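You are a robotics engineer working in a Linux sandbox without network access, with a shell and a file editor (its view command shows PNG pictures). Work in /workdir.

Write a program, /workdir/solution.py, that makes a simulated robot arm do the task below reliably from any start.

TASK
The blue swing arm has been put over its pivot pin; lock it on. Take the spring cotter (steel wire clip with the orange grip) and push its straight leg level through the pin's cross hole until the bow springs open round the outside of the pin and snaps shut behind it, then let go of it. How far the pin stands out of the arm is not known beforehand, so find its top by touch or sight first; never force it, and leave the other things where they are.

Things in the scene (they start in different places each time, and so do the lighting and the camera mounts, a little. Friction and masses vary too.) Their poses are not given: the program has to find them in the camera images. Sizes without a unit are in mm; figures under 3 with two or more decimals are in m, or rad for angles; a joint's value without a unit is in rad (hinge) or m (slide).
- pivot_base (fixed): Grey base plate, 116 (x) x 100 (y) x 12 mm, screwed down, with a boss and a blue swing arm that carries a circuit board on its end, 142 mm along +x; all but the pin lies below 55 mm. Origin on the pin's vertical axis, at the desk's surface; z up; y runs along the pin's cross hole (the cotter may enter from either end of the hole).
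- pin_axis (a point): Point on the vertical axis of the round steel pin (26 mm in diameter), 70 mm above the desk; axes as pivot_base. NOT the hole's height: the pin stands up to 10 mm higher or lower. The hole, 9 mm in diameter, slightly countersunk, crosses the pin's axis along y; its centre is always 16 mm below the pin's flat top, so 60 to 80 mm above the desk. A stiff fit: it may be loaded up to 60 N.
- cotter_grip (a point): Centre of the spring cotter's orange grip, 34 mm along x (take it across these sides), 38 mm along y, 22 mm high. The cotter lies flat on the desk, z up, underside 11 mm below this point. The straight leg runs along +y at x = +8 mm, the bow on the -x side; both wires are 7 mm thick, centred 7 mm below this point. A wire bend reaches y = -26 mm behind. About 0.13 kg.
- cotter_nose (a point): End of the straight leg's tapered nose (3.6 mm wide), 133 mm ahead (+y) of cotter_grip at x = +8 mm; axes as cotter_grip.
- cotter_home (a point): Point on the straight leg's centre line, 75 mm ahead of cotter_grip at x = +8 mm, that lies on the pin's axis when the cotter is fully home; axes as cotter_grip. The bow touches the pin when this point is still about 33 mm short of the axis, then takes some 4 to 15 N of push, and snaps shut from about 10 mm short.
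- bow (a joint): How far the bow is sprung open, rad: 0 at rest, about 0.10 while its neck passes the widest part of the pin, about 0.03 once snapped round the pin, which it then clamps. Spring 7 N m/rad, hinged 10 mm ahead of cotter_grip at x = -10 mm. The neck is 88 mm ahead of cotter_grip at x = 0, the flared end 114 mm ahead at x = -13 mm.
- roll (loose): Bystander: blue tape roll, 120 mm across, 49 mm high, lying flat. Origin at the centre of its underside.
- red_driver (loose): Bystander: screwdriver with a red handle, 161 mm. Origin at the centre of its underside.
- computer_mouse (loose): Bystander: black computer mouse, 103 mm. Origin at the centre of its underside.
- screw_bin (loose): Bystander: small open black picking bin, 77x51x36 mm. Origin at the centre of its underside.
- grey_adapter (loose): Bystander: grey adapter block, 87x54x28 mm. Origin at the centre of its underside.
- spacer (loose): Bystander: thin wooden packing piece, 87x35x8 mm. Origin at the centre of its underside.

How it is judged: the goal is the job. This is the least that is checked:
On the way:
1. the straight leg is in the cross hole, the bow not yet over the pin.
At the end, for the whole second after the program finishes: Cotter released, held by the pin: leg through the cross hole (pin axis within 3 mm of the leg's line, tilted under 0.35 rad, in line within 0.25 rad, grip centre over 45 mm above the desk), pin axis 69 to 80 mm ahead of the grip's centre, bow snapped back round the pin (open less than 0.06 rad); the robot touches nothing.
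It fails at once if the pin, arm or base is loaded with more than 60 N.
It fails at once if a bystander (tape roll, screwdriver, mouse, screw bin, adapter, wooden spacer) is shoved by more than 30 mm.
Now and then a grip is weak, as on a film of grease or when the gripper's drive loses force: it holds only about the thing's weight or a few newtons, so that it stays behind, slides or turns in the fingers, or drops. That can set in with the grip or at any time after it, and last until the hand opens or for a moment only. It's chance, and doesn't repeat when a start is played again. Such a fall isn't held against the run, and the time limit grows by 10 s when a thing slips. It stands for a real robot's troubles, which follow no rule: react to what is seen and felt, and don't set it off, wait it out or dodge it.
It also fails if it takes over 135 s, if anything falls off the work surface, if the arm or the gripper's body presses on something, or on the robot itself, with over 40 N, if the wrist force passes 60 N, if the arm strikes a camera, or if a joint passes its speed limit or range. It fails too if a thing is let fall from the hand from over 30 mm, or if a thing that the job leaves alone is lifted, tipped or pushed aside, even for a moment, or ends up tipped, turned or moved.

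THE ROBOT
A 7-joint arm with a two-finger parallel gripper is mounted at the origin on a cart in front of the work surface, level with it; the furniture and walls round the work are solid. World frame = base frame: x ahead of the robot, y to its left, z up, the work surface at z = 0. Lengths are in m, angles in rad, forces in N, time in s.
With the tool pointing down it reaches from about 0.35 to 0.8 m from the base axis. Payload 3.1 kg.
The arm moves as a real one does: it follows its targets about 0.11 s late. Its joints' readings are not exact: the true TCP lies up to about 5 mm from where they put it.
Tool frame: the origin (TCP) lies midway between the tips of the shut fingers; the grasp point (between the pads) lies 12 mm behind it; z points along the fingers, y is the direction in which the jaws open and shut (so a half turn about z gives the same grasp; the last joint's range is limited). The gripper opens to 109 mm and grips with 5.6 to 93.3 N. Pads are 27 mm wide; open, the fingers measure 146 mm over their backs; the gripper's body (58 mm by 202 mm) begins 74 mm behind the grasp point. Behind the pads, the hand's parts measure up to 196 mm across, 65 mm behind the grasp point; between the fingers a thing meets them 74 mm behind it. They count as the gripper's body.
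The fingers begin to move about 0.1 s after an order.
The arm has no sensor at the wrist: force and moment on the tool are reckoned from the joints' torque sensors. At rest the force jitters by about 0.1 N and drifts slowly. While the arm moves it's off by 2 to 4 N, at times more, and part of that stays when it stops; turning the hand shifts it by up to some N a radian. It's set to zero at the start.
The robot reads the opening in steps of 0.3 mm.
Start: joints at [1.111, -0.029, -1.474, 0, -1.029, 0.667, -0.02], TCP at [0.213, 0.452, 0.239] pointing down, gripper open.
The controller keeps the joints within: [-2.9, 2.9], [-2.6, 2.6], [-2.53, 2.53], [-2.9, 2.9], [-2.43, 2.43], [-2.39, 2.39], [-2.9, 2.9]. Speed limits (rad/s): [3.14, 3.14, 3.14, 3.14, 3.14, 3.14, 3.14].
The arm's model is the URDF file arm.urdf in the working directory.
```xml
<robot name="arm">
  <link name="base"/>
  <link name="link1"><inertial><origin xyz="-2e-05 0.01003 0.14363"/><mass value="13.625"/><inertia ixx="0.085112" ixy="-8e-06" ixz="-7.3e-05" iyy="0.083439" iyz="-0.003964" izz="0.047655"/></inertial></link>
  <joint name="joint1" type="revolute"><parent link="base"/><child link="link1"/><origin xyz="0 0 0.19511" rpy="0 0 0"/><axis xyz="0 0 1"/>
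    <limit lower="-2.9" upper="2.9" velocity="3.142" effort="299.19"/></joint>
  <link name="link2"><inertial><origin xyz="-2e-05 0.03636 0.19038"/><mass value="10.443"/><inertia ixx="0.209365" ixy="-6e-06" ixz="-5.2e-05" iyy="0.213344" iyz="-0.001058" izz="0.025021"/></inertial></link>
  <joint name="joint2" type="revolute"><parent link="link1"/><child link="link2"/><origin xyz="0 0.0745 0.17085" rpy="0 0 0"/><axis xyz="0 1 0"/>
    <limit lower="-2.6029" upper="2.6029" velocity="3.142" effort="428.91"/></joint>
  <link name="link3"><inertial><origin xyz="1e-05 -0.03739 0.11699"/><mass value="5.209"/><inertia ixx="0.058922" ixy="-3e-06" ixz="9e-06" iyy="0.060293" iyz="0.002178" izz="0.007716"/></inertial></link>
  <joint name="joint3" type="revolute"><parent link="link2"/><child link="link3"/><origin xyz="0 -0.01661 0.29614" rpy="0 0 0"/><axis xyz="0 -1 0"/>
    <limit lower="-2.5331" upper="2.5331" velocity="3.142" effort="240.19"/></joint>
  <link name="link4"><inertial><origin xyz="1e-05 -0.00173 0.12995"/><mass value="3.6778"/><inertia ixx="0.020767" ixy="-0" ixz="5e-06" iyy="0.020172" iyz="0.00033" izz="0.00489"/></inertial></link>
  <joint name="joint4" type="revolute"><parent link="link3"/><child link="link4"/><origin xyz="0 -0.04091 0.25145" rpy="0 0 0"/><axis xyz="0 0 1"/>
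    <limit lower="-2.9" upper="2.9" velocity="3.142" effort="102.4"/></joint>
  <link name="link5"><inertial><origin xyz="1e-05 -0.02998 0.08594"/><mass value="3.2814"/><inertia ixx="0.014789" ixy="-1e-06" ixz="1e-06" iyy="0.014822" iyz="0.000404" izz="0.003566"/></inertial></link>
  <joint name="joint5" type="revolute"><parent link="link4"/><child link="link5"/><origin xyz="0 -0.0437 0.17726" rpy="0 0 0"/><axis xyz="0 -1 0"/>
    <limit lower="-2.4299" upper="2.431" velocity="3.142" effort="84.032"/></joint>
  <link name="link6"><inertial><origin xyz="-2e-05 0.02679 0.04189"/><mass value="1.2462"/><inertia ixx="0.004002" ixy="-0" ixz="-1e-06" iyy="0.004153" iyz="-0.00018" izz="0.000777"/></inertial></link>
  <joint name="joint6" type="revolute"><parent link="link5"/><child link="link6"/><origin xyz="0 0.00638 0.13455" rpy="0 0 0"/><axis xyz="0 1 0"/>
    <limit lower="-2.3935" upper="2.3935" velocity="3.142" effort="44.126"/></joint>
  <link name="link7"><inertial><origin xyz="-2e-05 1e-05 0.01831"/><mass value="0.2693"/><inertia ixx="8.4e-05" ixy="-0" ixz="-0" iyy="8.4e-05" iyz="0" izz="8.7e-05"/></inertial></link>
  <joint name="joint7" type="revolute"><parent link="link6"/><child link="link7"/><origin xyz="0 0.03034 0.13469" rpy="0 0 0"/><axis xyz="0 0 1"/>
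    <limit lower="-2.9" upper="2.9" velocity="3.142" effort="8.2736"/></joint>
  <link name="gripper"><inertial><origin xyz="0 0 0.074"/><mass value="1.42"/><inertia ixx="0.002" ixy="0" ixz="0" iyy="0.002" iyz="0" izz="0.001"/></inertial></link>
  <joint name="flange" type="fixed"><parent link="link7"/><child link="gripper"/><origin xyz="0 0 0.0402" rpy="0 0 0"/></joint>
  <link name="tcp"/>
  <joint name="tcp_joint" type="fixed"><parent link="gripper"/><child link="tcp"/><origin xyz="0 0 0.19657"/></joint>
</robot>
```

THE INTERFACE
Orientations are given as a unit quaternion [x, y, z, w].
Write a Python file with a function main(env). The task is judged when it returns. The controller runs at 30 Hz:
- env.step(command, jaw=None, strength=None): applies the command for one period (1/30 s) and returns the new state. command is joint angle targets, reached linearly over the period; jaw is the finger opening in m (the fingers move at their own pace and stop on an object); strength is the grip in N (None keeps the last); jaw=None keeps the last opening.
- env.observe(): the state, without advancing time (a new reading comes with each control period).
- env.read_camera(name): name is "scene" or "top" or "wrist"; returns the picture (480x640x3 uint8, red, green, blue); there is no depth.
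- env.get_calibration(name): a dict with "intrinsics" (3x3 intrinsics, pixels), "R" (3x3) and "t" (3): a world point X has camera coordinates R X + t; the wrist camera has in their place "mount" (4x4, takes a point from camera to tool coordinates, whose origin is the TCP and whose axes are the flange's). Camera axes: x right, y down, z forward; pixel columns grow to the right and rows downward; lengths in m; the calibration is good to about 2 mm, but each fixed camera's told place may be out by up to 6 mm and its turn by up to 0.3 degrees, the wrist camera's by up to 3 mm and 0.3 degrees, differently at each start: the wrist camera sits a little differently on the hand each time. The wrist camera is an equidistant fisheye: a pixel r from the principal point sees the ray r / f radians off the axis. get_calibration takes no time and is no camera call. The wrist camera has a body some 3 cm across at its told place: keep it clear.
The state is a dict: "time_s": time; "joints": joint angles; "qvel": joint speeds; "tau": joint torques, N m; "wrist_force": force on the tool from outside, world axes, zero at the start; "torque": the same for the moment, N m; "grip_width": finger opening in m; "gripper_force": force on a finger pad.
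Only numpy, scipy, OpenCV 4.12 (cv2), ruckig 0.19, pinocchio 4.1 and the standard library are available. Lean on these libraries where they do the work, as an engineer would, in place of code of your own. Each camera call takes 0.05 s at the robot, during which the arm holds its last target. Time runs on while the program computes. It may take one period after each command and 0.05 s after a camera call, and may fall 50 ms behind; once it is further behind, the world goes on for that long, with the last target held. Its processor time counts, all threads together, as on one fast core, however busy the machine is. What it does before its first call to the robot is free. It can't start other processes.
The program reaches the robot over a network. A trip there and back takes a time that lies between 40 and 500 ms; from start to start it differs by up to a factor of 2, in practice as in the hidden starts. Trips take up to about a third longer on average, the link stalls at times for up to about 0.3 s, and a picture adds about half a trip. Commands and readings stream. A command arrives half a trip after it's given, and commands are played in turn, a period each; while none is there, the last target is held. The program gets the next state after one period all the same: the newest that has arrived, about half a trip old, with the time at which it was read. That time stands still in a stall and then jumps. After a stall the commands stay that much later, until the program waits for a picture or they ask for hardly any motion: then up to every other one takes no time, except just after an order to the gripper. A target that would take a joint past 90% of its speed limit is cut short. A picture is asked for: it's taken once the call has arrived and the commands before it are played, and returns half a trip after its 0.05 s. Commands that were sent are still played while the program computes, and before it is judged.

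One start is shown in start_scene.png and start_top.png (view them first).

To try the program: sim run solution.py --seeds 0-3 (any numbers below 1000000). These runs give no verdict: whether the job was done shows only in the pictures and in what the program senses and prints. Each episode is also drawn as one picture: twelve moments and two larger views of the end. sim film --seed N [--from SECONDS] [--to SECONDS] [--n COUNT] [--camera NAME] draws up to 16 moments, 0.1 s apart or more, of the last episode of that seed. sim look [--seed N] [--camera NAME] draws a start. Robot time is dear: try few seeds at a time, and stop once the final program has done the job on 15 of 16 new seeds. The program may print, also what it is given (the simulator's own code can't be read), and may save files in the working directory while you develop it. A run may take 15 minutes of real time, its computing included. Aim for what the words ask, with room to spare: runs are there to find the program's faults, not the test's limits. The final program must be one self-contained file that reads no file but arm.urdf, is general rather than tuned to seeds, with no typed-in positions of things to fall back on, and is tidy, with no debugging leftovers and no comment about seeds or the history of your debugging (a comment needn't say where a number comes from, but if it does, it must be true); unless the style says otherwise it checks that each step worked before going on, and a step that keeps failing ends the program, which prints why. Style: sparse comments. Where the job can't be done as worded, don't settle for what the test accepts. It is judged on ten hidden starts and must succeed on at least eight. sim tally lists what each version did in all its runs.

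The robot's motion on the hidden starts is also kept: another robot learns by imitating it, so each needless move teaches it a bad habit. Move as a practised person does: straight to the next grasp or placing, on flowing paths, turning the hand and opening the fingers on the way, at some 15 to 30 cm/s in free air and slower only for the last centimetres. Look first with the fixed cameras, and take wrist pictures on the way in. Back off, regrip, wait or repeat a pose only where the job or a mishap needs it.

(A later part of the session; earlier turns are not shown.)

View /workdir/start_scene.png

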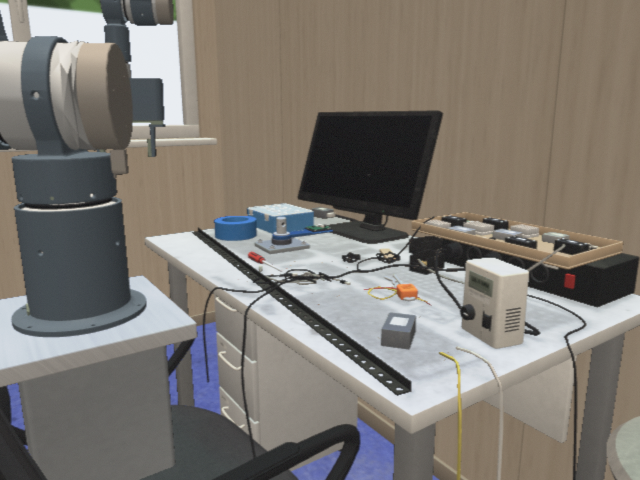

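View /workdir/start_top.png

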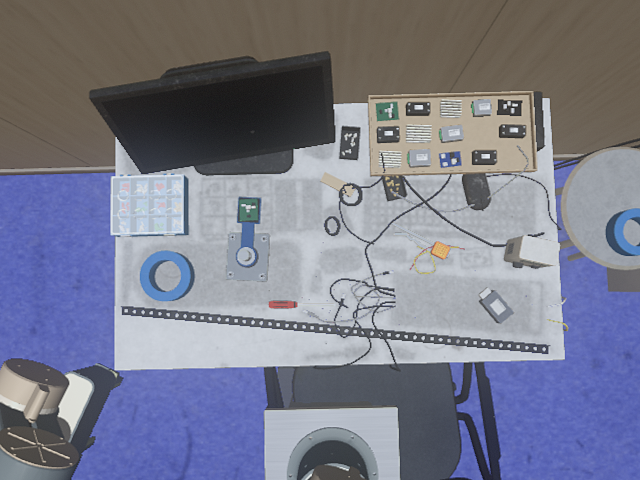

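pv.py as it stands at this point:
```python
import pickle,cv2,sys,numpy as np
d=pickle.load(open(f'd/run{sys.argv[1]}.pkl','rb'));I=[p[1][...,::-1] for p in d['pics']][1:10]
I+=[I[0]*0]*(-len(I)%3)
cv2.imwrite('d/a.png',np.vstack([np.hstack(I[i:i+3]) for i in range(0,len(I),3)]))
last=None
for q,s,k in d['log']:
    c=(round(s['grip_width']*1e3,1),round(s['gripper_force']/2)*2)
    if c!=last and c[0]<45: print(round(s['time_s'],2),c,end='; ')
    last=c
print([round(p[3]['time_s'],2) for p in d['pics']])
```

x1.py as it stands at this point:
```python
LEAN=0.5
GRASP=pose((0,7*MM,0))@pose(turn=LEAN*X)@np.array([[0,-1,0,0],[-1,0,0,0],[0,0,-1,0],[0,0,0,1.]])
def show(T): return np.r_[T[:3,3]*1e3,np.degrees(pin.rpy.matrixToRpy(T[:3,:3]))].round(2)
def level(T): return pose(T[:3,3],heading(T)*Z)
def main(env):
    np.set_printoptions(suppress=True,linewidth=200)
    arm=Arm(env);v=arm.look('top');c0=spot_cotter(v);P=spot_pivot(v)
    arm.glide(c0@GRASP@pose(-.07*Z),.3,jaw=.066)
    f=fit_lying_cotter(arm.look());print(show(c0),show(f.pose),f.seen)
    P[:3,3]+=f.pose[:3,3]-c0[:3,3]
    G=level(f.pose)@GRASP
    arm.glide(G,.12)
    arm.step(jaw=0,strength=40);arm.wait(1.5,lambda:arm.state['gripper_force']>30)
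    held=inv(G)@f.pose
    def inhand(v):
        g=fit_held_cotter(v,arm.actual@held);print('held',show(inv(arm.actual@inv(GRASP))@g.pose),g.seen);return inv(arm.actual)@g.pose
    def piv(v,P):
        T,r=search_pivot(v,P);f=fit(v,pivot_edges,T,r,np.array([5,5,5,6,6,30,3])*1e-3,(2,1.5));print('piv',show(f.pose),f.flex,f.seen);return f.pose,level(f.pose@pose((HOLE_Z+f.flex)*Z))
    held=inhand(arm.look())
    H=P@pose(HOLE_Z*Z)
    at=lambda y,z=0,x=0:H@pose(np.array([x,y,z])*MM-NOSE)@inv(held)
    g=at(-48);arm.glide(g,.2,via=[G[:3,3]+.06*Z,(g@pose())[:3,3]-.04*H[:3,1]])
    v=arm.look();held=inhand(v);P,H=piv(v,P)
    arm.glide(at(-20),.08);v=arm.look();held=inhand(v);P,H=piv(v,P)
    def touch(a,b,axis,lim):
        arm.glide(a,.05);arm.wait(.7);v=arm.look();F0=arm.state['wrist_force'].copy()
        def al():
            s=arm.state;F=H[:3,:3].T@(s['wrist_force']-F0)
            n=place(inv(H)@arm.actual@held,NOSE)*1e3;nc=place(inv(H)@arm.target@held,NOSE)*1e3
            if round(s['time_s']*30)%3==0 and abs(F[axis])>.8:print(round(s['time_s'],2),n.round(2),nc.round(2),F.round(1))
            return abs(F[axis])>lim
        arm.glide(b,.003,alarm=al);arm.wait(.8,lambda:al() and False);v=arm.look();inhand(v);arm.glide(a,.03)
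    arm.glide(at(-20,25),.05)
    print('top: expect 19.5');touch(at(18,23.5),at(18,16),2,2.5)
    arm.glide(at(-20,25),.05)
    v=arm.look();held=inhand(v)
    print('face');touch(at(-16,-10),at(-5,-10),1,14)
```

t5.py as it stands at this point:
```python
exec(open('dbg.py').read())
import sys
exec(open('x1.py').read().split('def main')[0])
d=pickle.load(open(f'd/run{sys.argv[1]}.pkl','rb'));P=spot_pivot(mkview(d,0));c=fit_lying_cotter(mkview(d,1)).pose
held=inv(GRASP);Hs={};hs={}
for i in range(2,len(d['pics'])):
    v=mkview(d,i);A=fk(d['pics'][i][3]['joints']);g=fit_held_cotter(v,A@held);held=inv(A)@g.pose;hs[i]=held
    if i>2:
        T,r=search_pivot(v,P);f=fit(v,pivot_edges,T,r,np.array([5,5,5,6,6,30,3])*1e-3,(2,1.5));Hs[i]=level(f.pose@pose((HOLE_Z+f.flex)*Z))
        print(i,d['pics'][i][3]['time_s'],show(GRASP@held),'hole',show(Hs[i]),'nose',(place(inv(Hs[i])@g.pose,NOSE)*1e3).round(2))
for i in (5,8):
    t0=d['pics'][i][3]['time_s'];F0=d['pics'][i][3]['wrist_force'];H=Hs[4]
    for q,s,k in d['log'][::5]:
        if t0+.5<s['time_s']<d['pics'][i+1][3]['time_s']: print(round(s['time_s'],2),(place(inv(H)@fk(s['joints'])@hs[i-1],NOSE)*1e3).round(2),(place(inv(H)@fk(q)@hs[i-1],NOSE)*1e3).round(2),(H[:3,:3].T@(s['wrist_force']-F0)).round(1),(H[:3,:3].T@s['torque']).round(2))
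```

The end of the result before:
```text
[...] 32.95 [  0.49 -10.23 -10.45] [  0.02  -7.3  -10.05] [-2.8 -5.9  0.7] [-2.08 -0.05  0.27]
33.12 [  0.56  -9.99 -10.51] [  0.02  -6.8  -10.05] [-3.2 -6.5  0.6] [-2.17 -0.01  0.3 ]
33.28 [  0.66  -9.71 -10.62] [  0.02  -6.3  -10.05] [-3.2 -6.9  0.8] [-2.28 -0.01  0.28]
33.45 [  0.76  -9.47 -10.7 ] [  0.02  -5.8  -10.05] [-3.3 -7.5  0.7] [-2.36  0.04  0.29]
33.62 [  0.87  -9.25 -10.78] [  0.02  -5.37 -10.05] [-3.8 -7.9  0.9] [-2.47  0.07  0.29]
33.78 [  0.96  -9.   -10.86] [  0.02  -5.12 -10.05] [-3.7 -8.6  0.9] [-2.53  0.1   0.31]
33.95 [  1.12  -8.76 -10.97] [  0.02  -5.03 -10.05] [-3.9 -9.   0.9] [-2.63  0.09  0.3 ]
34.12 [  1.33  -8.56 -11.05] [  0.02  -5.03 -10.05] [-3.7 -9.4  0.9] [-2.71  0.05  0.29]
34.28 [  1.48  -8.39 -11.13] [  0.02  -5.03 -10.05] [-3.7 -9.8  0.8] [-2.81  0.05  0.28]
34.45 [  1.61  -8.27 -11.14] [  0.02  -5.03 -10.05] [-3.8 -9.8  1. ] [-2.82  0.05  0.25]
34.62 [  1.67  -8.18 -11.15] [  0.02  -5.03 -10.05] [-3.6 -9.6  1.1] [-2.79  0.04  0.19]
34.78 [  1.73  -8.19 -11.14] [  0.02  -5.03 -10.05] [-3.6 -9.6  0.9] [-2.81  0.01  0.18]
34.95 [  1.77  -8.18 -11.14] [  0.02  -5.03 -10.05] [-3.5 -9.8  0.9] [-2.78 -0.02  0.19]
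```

```bash
cd /workdir; cat > t6.py <<'E'
exec(open('dbg.py').read())
exec(open('x1.py').read().split('def main')[0])
d=pickle.load(open(f'd/run2.pkl','rb'));P=spot_pivot(mkview(d,0));held=inv(GRASP);O=[]
def plate(eye,f):
    L=[]
    for z in (0,.010):
        c=np.array([[-58,-50,0],[58,-50,0],[58,50,0],[-58,50,0],[-58,-50,0]])*MM+z*Z
        for a,b in zip(c,c[1:]): L.append(edges(np.linspace(a,b,25),X,Y,'p'))
    L.append(edges(np.array([[4.5*np.cos(a),-12.6,4.5*np.sin(a)+70+f*1e3] for a in np.linspace(0,6.28,16)])*MM,X,Y,'p'))
    return join(L)
nose=lambda e,f:edges(np.array([NOSE,NOSE+.0018*X,NOSE-.0018*X,NOSE+.0018*Z]),X,Y,'p')
for i in (3,4,6,9):
    v=mkview(d,i);A=fk(d['pics'][i][3]['joints']);g=fit_held_cotter(v,A@held);held=inv(A)@g.pose
    T,r=search_pivot(v,P);f=fit(v,pivot_edges,T,r,np.array([5,5,5,6,6,30,3])*1e-3,(2,1.5))
    c=v.project(place(f.pose,.04*Z)).astype(int)
    O.append(overlay(v,[(pivot_edges,f),(plate,f),(cotter_edges,g),(nose,g)],(c[0]-90,max(0,c[1]-65),190,170),5))
cv2.imwrite('d/a.png',np.vstack([np.hstack(O[:2]),np.hstack(O[2:])]))
E
python3 t6.py
```

View /workdir/d/a.png

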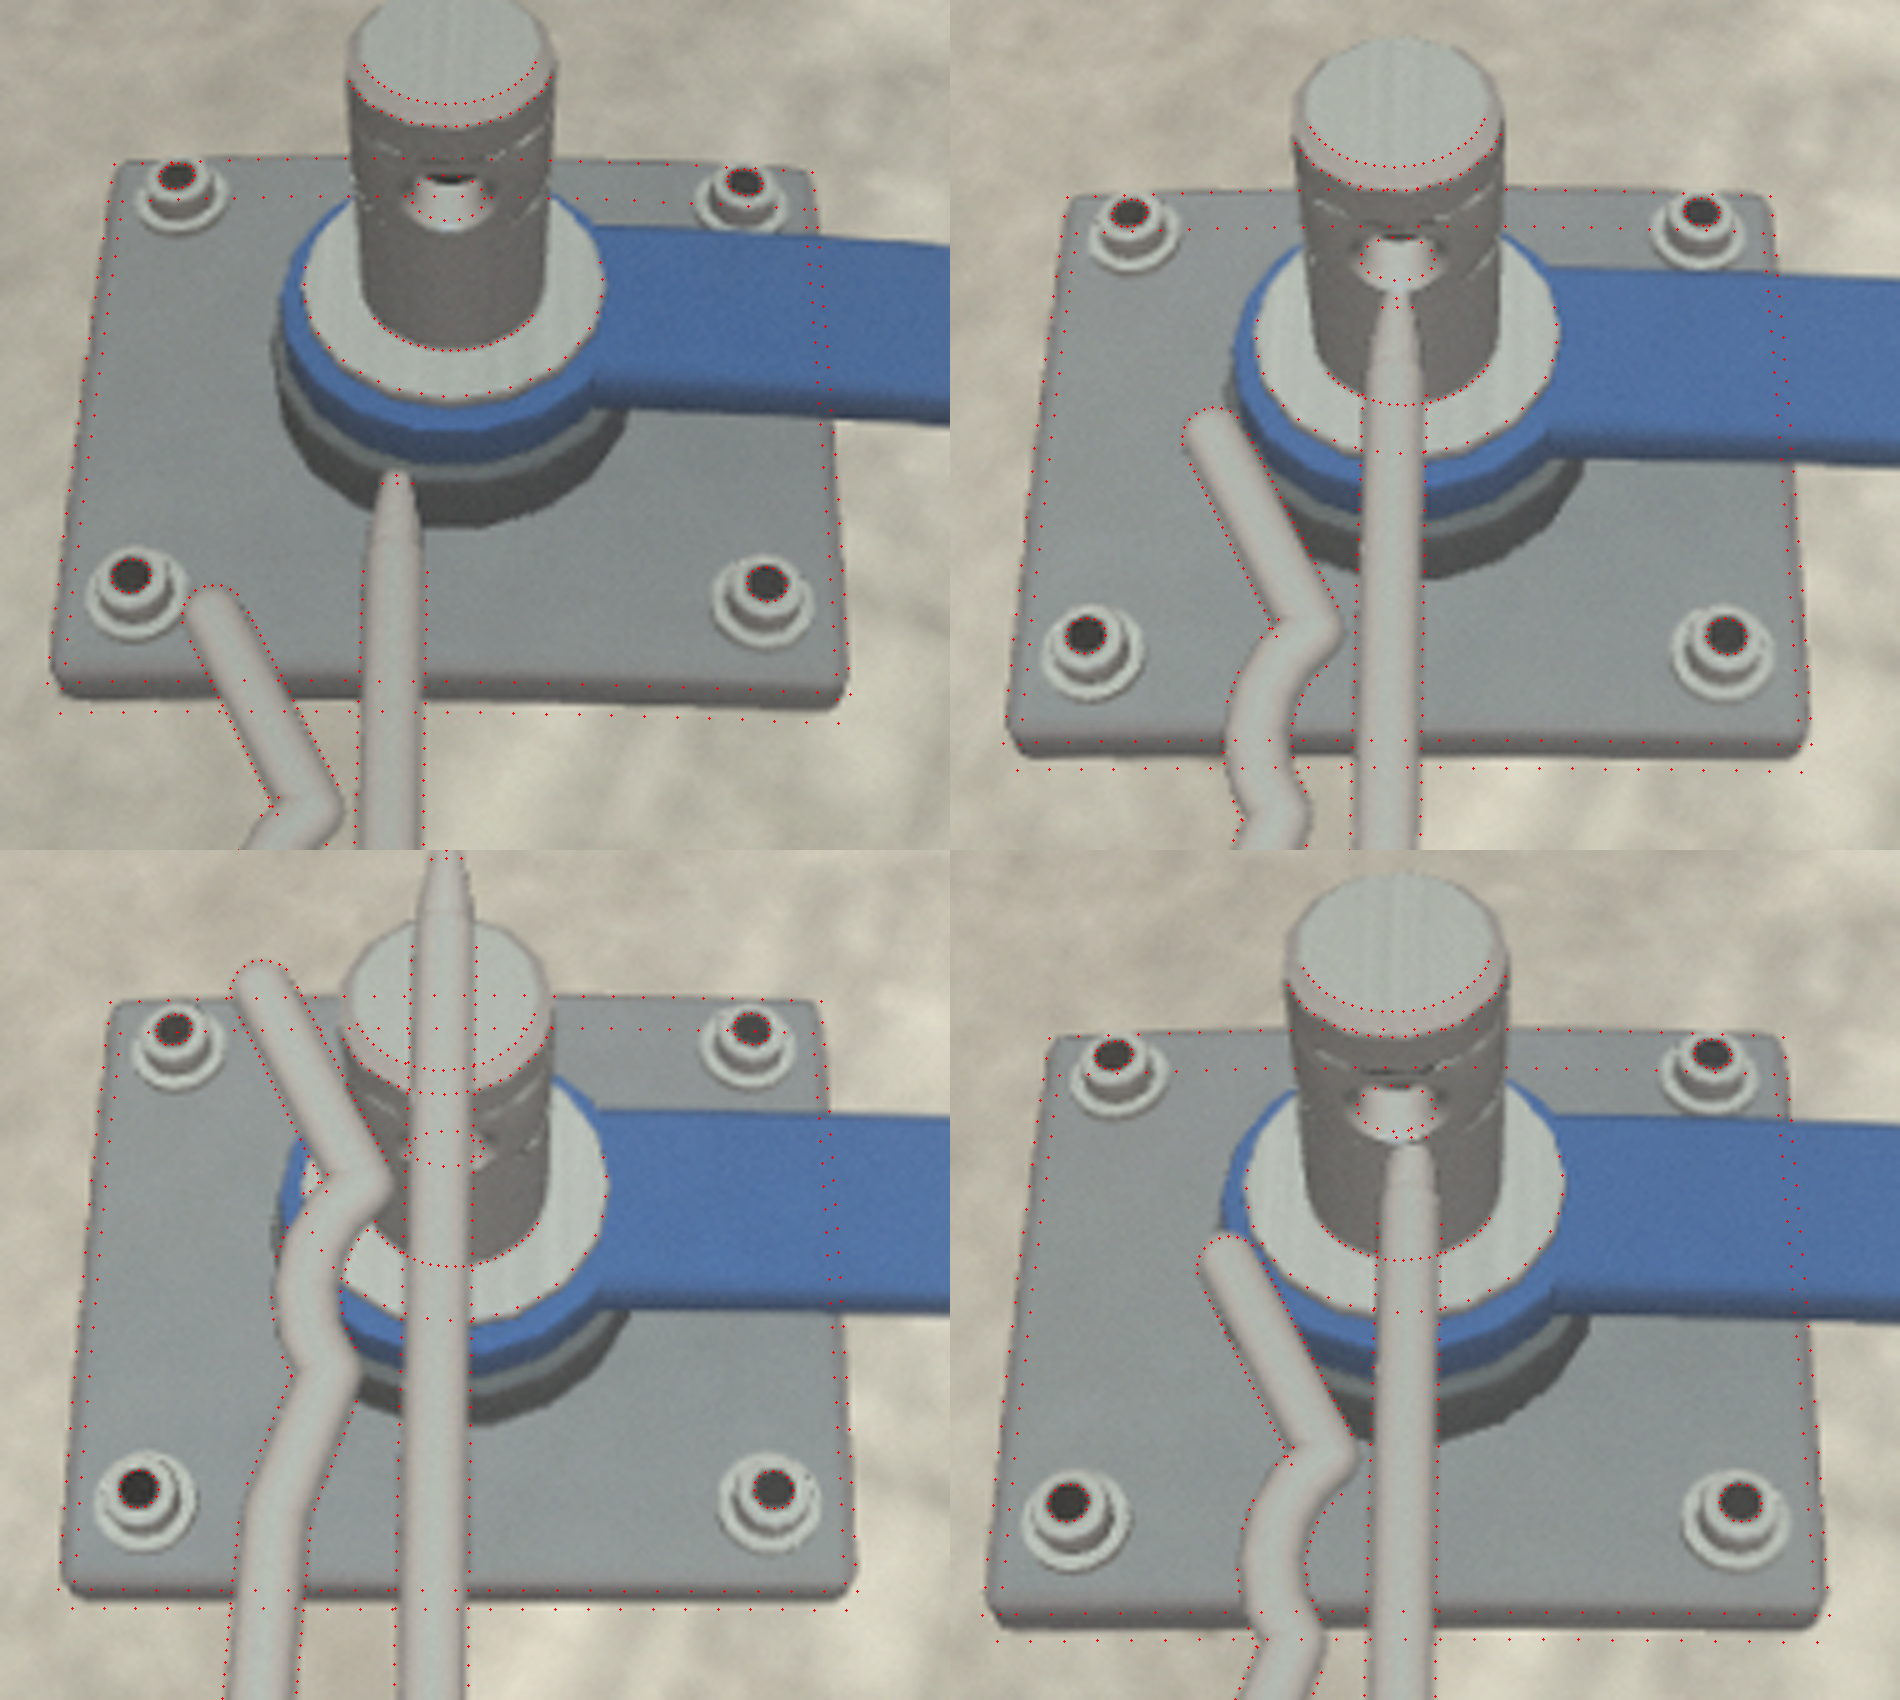

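```bash
cd /workdir; cat > t7.py <<'E'
exec(open('dbg.py').read())
O=[]
for n,ii in (('e1',(4,5)),('run1',(3,4)),('run2',(3,))):
  d=pickle.load(open(f'd/{n}.pkl','rb'));P=spot_pivot(mkview(d,0))
  for i in ii:
    v=mkview(d,i);T,r=search_pivot(v,P);f=fit(v,pivot_edges,T,r,np.array([5,5,5,6,6,30,3])*1e-3,(2,1.5))
    x,z=np.meshgrid(np.arange(-12,12,1/16),np.arange(24,-16,-1/16))
    u=v.project(place(f.pose,np.stack([x,-np.sqrt(169-x*x),z+70+f.flex*1e3],-1)*MM)).astype(np.float32)
    im=cv2.convertScaleAbs(cv2.remap(v.im[...,::-1],u,None,cv2.INTER_CUBIC),alpha=1.6)
    for k in range(-14,24,2): im[(24-k)*16,::(2 if k==0 else 6)]=(0,0,255)
    im[::4,192]=(0,0,255);O.append(im);print(n,i,f.flex,place(inv(f.pose),v.camera[:3,3]).round(3))
cv2.imwrite('d/a.png',np.hstack(O))
E
python3 t7.py
```

View /workdir/d/a.png

```text
e1 4 0.002319907503075832 [ 0.01  -0.151  0.276]
e1 5 0.0021426068837367574 [ 0.017 -0.237  0.258]
run1 3 0.0024522803494330166 [ 0.001 -0.184  0.271]
run1 4 0.0024257741904302704 [ 0.004 -0.155  0.273]
run2 3 0.0025033589381216466 [ 0.007 -0.184  0.272]
```

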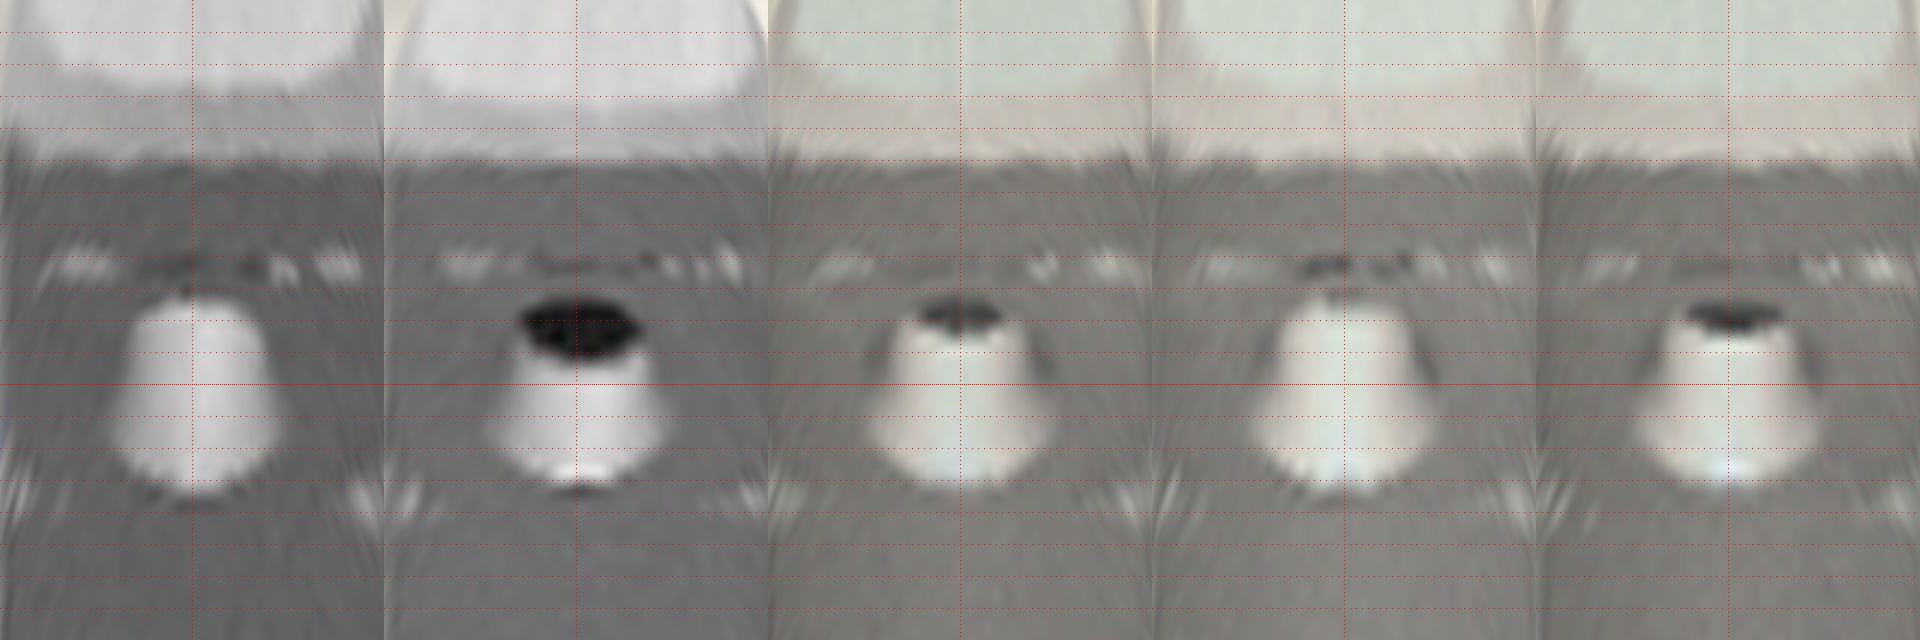

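```bash
cd /workdir; python3 - <<'E'
s=open('x1.py').read()
s=s[:s.index("    def touch")]+'''    arm.glide(at(5,-1),.015)
    for x,z in((0,3),(0,-5),(0,-1),(3.5,-1),(-3.5,-1),(0,-1)): arm.glide(at(5,z,x),.004)
    v=arm.look();inhand(v)
    arm.glide(at(58,-1),.025)
    arm.wait(.3);v=arm.look();inhand(v)
    arm.step(jaw=.06);arm.wait(.4);arm.glide(arm.target@pose(-.06*Z),.15);arm.look()
'''
s=s.replace("strength=40","strength=60").replace("    held=inhand(arm.look())\n","")
open('x2.py','w').write(s)
s=open('t5.py').read()
s=s[:s.index("for i in (5,8)")].replace("range(2,len(d['pics']))","range(2,5)").replace("if i>2","if 1")+'''t0=d['pics'][3][3]['time_s'];F0=d['pics'][3][3]['wrist_force'];H=Hs[3]
for q,s,k in d['log'][::6]:
    if t0+1.5<s['time_s']: print(round(s['time_s'],2),(place(inv(H)@fk(s['joints'])@hs[3],NOSE)*1e3).round(2),(place(inv(H)@fk(q)@hs[3],NOSE)*1e3).round(1),(H[:3,:3].T@(s['wrist_force']-F0)).round(1),(H[:3,:3].T@s['torque']).round(2))
'''
open('t5.py','w').write(s)
E
cat p1_head.py p2_vis.py p3_arm.py x2.py logwrap.py > e2.py; sim run e2.py --seeds 2 | sed 's/np.float64//g'; python3 pv.py 3; python3 t5.py 3
```

View /workdir/d/a.png

```text
seed 2: ran (35.65 s, 0.24 s of it while the program computed)
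  peaks (forces smoothed over 0.04 s; joint_speed as a share of its limit): {'wrist_N': 10.01, 'joint_speed': 0.38}
  printed:
    [ 529.35 -208.43   11.      0.      0.    -31.03] [ 520.66 -211.96    9.13    0.05    0.01  -31.19] {'bow': (0.8698630136986302), 'grip': (0.890625), 'leg': (0.92)}
    held [-1.09  0.12 -0.04 -0.14  0.29 -0.16] {'bow': (0.8287671232876712), 'grip': (1.0), 'leg': (0.94)}
    piv [512.66 120.81  -2.03   0.15   0.1  -18.89] -0.00324714167710478 {'screws': (1.0), 'top': (1.0), 'washer': (1.0)}
    held [-1.07  0.09 -0.12 -0.21  0.39 -0.16] {'bow': (0.773972602739726), 'grip': (1.0), 'leg': (0.77)}
    piv [513.09 120.13  -1.91   0.07   0.   -18.93] -0.0031391881948975137 {'screws': (1.0), 'top': (1.0), 'washer': (0.8333333333333334)}
    held [-1.03 -0.01  0.12 -0.87  0.53 -0.26] {'bow': (0.684931506849315), 'grip': (1.0), 'leg': (0.64)}
    held [-1.08  0.49  0.4   7.07  0.71 -0.39] {'bow': (0.273972602739726), 'grip': (1.0), 'leg': (0.46)}
    log 3
seed 2 drawn, picture: /workdir/pics/film_13_2.png
1 run
7.01 (39.1, 0); 7.03 (34.2, 0); 7.08 (33.6, 60); 32.12 (37.0, 0); 32.15 (41.8, 0); [0.55, 4.85, 9.87, 12.07, 27.35, 31.48, 34.11]
2 9.8667 [-1.09  0.12 -0.04 -0.14  0.28 -0.16] hole [512.71 120.61  64.72   0.     0.   -18.89] nose [ -5.85 -47.29   2.91]
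3 12.0667 [-1.07  0.09 -0.12 -0.2   0.38 -0.16] hole [513.07 120.04  64.94   0.     0.   -18.93] nose [ -0.46 -19.77  -0.51]
4 27.35 [-1.03 -0.01  0.12 -0.87  0.53 -0.26] hole [513.22 120.1   65.     0.     0.   -18.93] nose [-1.01  4.78 -2.54]
13.6 [ -0.29 -11.82  -0.68] [-0.2 -3.  -0.8] [-0.3 -0.2 -0.1] [-0.91  0.03  0.2 ]
13.79 [-0.27 -8.96 -0.7 ] [-0.1  0.  -0.9] [ 0.7  0.4 -1. ] [-0.9   0.02  0.17]
14.0 [-0.23 -5.85 -0.76] [-0.   2.8 -0.9] [ 0.6  0.5 -1.4] [-0.9  -0.01  0.17]
14.2 [-0.18 -2.85 -0.82] [-0.   4.5 -1. ] [ 1.1  1.  -1.2] [-0.92  0.03  0.14]
14.4 [-0.12  0.15 -0.89] [ 0.  5. -1.] [ 0.9  1.4 -0.9] [-0.94  0.03  0.09]
14.6 [-0.08  2.91 -0.92] [ 0.  5. -1.] [ 0.8  2.1 -0.8] [-0.96  0.02  0.04]
14.8 [-0.07  4.56 -0.97] [ 0.   5.  -0.8] [ 0.7  1.9 -1.5] [-0.94 -0.01  0.08]
15.0 [ 0.01  4.94 -1.  ] [ 0.   5.  -0.4] [ 0.8  2.  -1.3] [-0.97  0.01  0.06]
15.2 [ 0.04  4.95 -0.99] [0.  5.  0.4] [ 0.7  1.9 -1.2] [-0.94  0.    0.09]
15.4 [ 0.08  4.95 -0.9 ] [0.  5.  1.2] [ 0.8  2.  -1.1] [-0.95  0.04  0.07]
15.6 [ 0.28  4.89 -0.63] [0. 5. 2.] [ 0.2  2.3 -1.3] [-1.07  0.06  0.09]
15.79 [ 0.31  4.88 -0.28] [0.  5.  2.6] [ 0.2  2.5 -2.6] [-1.27  0.06  0.07]
16.0 [0.21 4.92 0.51] [0. 5. 3.] [ 0.4  3.6 -5.4] [-1.84  0.01 -0.05]
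16.19 [0.14 4.89 1.25] [0. 5. 3.] [ 1.   4.7 -8.4] [-2.4  -0.02 -0.12]
16.39 [-0.11  4.91  2.21] [0. 5. 3.] [ 0.9  3.8 -9.2] [-2.5  -0.02 -0.07]
16.6 [-0.21  4.94  2.76] [0.  5.  2.8] [ 0.7  4.  -9.1] [-2.64  0.03 -0.05]
16.8 [-0.21  4.95  2.81] [0.  5.  2.2] [ 0.8  4.  -9.4] [-2.63  0.04 -0.04]
17.0 [-0.16  4.95  2.89] [0.  5.  1.4] [ 0.8  3.6 -9.1] [-2.56  0.07 -0.01]
17.2 [-0.15  4.96  2.92] [0.  5.  0.6] [ 0.8  3.8 -9.2] [-2.57  0.04 -0.01]
17.4 [-0.18  4.96  2.9 ] [ 0.   5.  -0.2] [ 0.6  3.8 -9.3] [-2.57  0.02 -0.03]
17.6 [-0.14  4.93  2.32] [ 0.  5. -1.] [ 0.4  2.4 -6.5] [-2.29  0.13  0.1 ]
17.79 [0.05 5.24 1.54] [ 0.   5.  -1.8] [-0.2  1.5 -3.2] [-1.7   0.16  0.14]
18.0 [0.31 5.52 0.72] [ 0.   5.  -2.6] [ 0.3  2.4 -0.8] [-1.    0.07  0.07]
18.2 [ 0.38  5.37 -0.46] [ 0.   5.  -3.4] [0.4 2.6 0.3] [-0.99  0.11  0.01]
18.4 [ 0.18  5.39 -1.29] [ 0.   5.  -4.2] [0.2 2.7 2. ] [-0.76  0.14  0.02]
18.6 [ 0.14  5.39 -1.94] [ 0.   5.  -4.8] [-0.4  2.   4.1] [-0.37  0.17  0.07]
18.8 [ 0.14  5.37 -2.62] [ 0.  5. -5.] [-0.7  1.   7.3] [0.05 0.23 0.15]
19.0 [ 0.14  5.36 -3.16] [ 0.  5. -5.] [-1.1  0.4  9.5] [0.42 0.25 0.15]
19.2 [ 0.1   5.38 -3.67] [ 0.   5.  -4.9] [-1.2  0.9  9.3] [0.49 0.22 0.13]
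19.4 [ 0.11  5.37 -3.88] [ 0.   5.  -4.6] [-0.9  1.2  9.4] [0.54 0.2  0.12]
19.59 [ 0.14  5.36 -3.87] [ 0.   5.  -3.9] [-1.2  1.1  9.4] [0.55 0.19 0.12]
19.8 [ 0.11  5.35 -3.89] [ 0.   5.  -3.1] [-1.1  1.2  9.4] [0.53 0.21 0.11]
19.99 [ 0.12  5.36 -3.88] [ 0.   5.  -2.3] [-1.   1.3  9.3] [0.55 0.19 0.13]
20.2 [ 0.15  5.34 -3.88] [ 0.   5.  -1.5] [-1.2  1.2  9.3] [0.55 0.21 0.16]
20.4 [ 0.14  5.38 -3.59] [ 0.   5.  -1.1] [-1.1  1.8  7.8] [0.38 0.21 0.16]
20.59 [ 0.14  5.4  -3.23] [ 0.  5. -1.] [-0.8  2.1  6.1] [0.16 0.19 0.14]
20.8 [-0.01  5.21 -2.51] [ 0.  5. -1.] [-0.1  4.1  2.5] [-0.11  0.02 -0.  ]
21.0 [-0.01  4.64 -1.97] [ 0.1  5.  -1. ] [-0.3  3.7  0.4] [-0.72  0.03 -0.02]
21.2 [ 0.09  4.56 -1.63] [ 0.6  5.  -1. ] [-0.4  3.4 -0.8] [-0.99 -0.01 -0.06]
21.4 [ 0.03  4.6  -1.38] [ 1.4  5.  -1. ] [-0.2  3.6 -1. ] [-1.01 -0.02 -0.07]
21.6 [ 0.15  4.59 -1.17] [ 2.2  5.  -1. ] [-0.3  3.5 -0.9] [-1.03 -0.01 -0.06]
21.8 [ 0.69  4.68 -0.55] [ 2.9  5.  -1. ] [-0.1  3.3 -0.8] [-1.02  0.01 -0.04]
22.0 [ 0.78  5.09 -0.78] [ 3.4  5.  -1. ] [-0.   2.5 -0.8] [-0.98  0.08  0.09]
22.2 [ 0.91  5.21 -1.  ] [ 3.5  5.  -1. ] [-1.4  2.4 -0.4] [-0.97  0.31  0.31]
22.4 [ 1.06  5.28 -1.1 ] [ 3.5  5.  -1. ] [-2.6  1.5  0. ] [-1.03  0.66  0.69]
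22.6 [ 1.18  5.33 -1.14] [ 3.4  5.  -1. ] [-4.3  0.5  0. ] [-1.09  0.95  1.06]
22.8 [ 1.25  5.33 -1.12] [ 2.9  5.  -1. ] [-4.8  0.3  0.2] [-1.12  1.09  1.2 ]
22.99 [ 1.24  5.32 -1.12] [ 2.1  5.  -1. ] [-4.8  0.5  0. ] [-1.13  1.1   1.2 ]
23.19 [ 1.25  5.33 -1.12] [ 1.3  5.  -1. ] [-4.9  0.4  0.2] [-1.13  1.1   1.19]
23.4 [ 1.24  5.33 -1.12] [ 0.5  5.  -1. ] [-4.9  0.5  0.2] [-1.13  1.08  1.2 ]
23.59 [ 1.19  5.35 -1.1 ] [-0.3  5.  -1. ] [-4.2  0.6  0.3] [-1.13  0.96  1.07]
23.79 [ 1.15  5.48 -1.03] [-1.1  5.  -1. ] [-3.9  0.6  0.1] [-1.12  0.88  0.95]
24.0 [ 1.09  5.44 -0.82] [-1.9  5.  -1. ] [-2.5  2.9 -0.5] [-0.9   0.67  0.7 ]
24.2 [ 1.01  5.1  -0.7 ] [-2.7  5.  -1. ] [-1.3  2.8 -0. ] [-0.91  0.46  0.44]
24.4 [ 0.87  4.86 -0.67] [-3.2  5.  -1. ] [ 0.1  2.2 -0.1] [-0.97  0.23  0.19]
24.6 [-0.32  5.02 -0.59] [-3.5  5.  -1. ] [1.  2.1 0.5] [-1.    0.15  0.07]
24.8 [-1.17  4.88 -0.77] [-3.5  5.  -1. ] [2.2 1.9 0.4] [-0.89 -0.07 -0.13]
25.0 [-1.36  4.78 -0.77] [-3.4  5.  -1. ] [3.8 2.4 0.6] [-0.81 -0.36 -0.44]
25.2 [-1.49  4.75 -0.8 ] [-3.1  5.  -1. ] [5.  2.7 0.3] [-0.7  -0.63 -0.74]
25.4 [-1.57  4.71 -0.87] [-2.4  5.  -1. ] [5.9 3.  0.5] [-0.6  -0.82 -0.92]
25.6 [-1.62  4.68 -0.86] [-1.6  5.  -1. ] [6.4 3.  0.6] [-0.56 -0.9  -1.02]
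25.8 [-1.63  4.68 -0.85] [-0.8  5.  -1. ] [6.6 3.1 0.6] [-0.58 -0.95 -1.07]
26.0 [-1.64  4.69 -0.86] [-0.2  5.  -1. ] [6.6 3.1 0.6] [-0.61 -0.91 -1.05]
26.19 [-1.6   4.68 -0.88] [-0.  5. -1.] [6.2 2.7 0.8] [-0.58 -0.81 -0.93]
26.4 [-1.51  4.66 -0.98] [ 0.  5. -1.] [4.5 1.5 0.8] [-0.68 -0.58 -0.63]
27.39 [-1.13  5.13 -1.14] [ 0.  5. -1.] [ 1.4 -0.1  0.1] [-0.91 -0.08  0.04]
27.59 [-1.04  5.25 -1.09] [ 0.   5.4 -1. ] [ 1.  -0.2  0.2] [-0.89  0.05  0.16]
27.79 [-0.73  5.25 -1.09] [ 0.   7.7 -1. ] [0.9 0.1 0.2] [-0.9   0.1   0.22]
27.99 [-0.35  5.19 -1.05] [ 0.  11.9 -1. ] [0.7 0.1 0.2] [-0.9   0.09  0.21]
28.19 [-0.14  5.59 -1.07] [ 0.  16.9 -1. ] [0.8 0.1 0.3] [-0.9   0.12  0.21]
28.39 [ 0.18  7.79 -1.02] [ 0.  21.9 -1. ] [ 0.8 -0.3  0.3] [-0.9   0.11  0.23]
28.59 [ 0.39 12.13 -0.86] [ 0.  26.9 -1. ] [ 1.6 -0.2 -0.3] [-0.89  0.11  0.2 ]
28.78 [ 0.   16.98 -0.94] [ 0.  31.9 -1. ] [ 2.  -0.1  0.5] [-0.9   0.19  0.22]
28.99 [-0.   22.14 -0.96] [ 0.  36.9 -1. ] [1.6 0.8 0.5] [-0.94  0.17  0.16]
29.19 [-0.36 27.08 -1.04] [ 0.  41.9 -1. ] [ 1.3 -0.9  0.4] [-1.    0.27  0.34]
29.39 [-0.9  31.86 -1.32] [ 0.  46.9 -1. ] [-1.2 -2.2  0.1] [-1.33  0.39  0.52]
29.59 [-0.82 36.13 -1.6 ] [ 0.  51.9 -1. ] [-3.  -6.5  1.8] [-1.97  0.68  0.73]
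29.79 [-1.02 41.55 -1.38] [ 0.  55.9 -1. ] [-2.9 -5.2  1.4] [-1.63  0.59  0.71]
29.99 [-1.01 47.25 -1.11] [ 0.  57.7 -1. ] [-3.3 -3.1 -0. ] [-1.38  0.53  0.72]
30.19 [-0.95 52.72 -0.76] [ 0. 58. -1.] [-2.9  0.7 -1.2] [-0.96  0.53  0.65]
30.39 [-0.79 56.62 -0.67] [ 0. 58. -1.] [-3.2  1.9 -0. ] [-0.69  0.61  0.66]
30.59 [-0.39 57.71 -0.93] [ 0. 58. -1.] [-3.8 -0.8  0.4] [-1.05  0.69  0.73]
31.58 [-0.21 57.91 -1.13] [ 0. 58. -1.] [-4.1 -1.8 -0.2] [-1.29  0.79  0.81]
31.78 [-0.1  57.92 -1.12] [ 0. 58. -1.] [-4.3 -1.8 -0.2] [-1.35  0.81  0.85]
31.98 [-0.11 57.93 -1.11] [ 0.  58.  -0.9] [-4.3 -1.9 -0.4] [-1.37  0.82  0.86]
32.17 [ 4.7  58.08  0.12] [-0.  56.2  2.3] [0.1 1.4 1.3] [-0.69 -0.06  0.05]
32.38 [ 5.05 58.03  0.25] [-0.1 49.2 15. ] [-0.1  1.4  0.9] [-0.76  0.01  0.09]
32.58 [ 4.98 58.07  0.25] [-0.2 39.5 32.5] [-0.9  0.9  1.1] [-0.72 -0.02  0.1 ]
32.78 [ 1.02 57.26  2.59] [-0.2 31.7 46.7] [-0.5  1.8  0.4] [-0.77  0.08  0.11]
32.98 [ 0.7  49.64 15.18] [-0.3 29.2 51.4] [-1.   2.   0.7] [-0.75 -0.    0.05]
33.18 [ 0.86 39.05 33.73] [-0.3 29.  51.6] [-1.4  1.2  0.5] [-0.76 -0.06  0.11]
```

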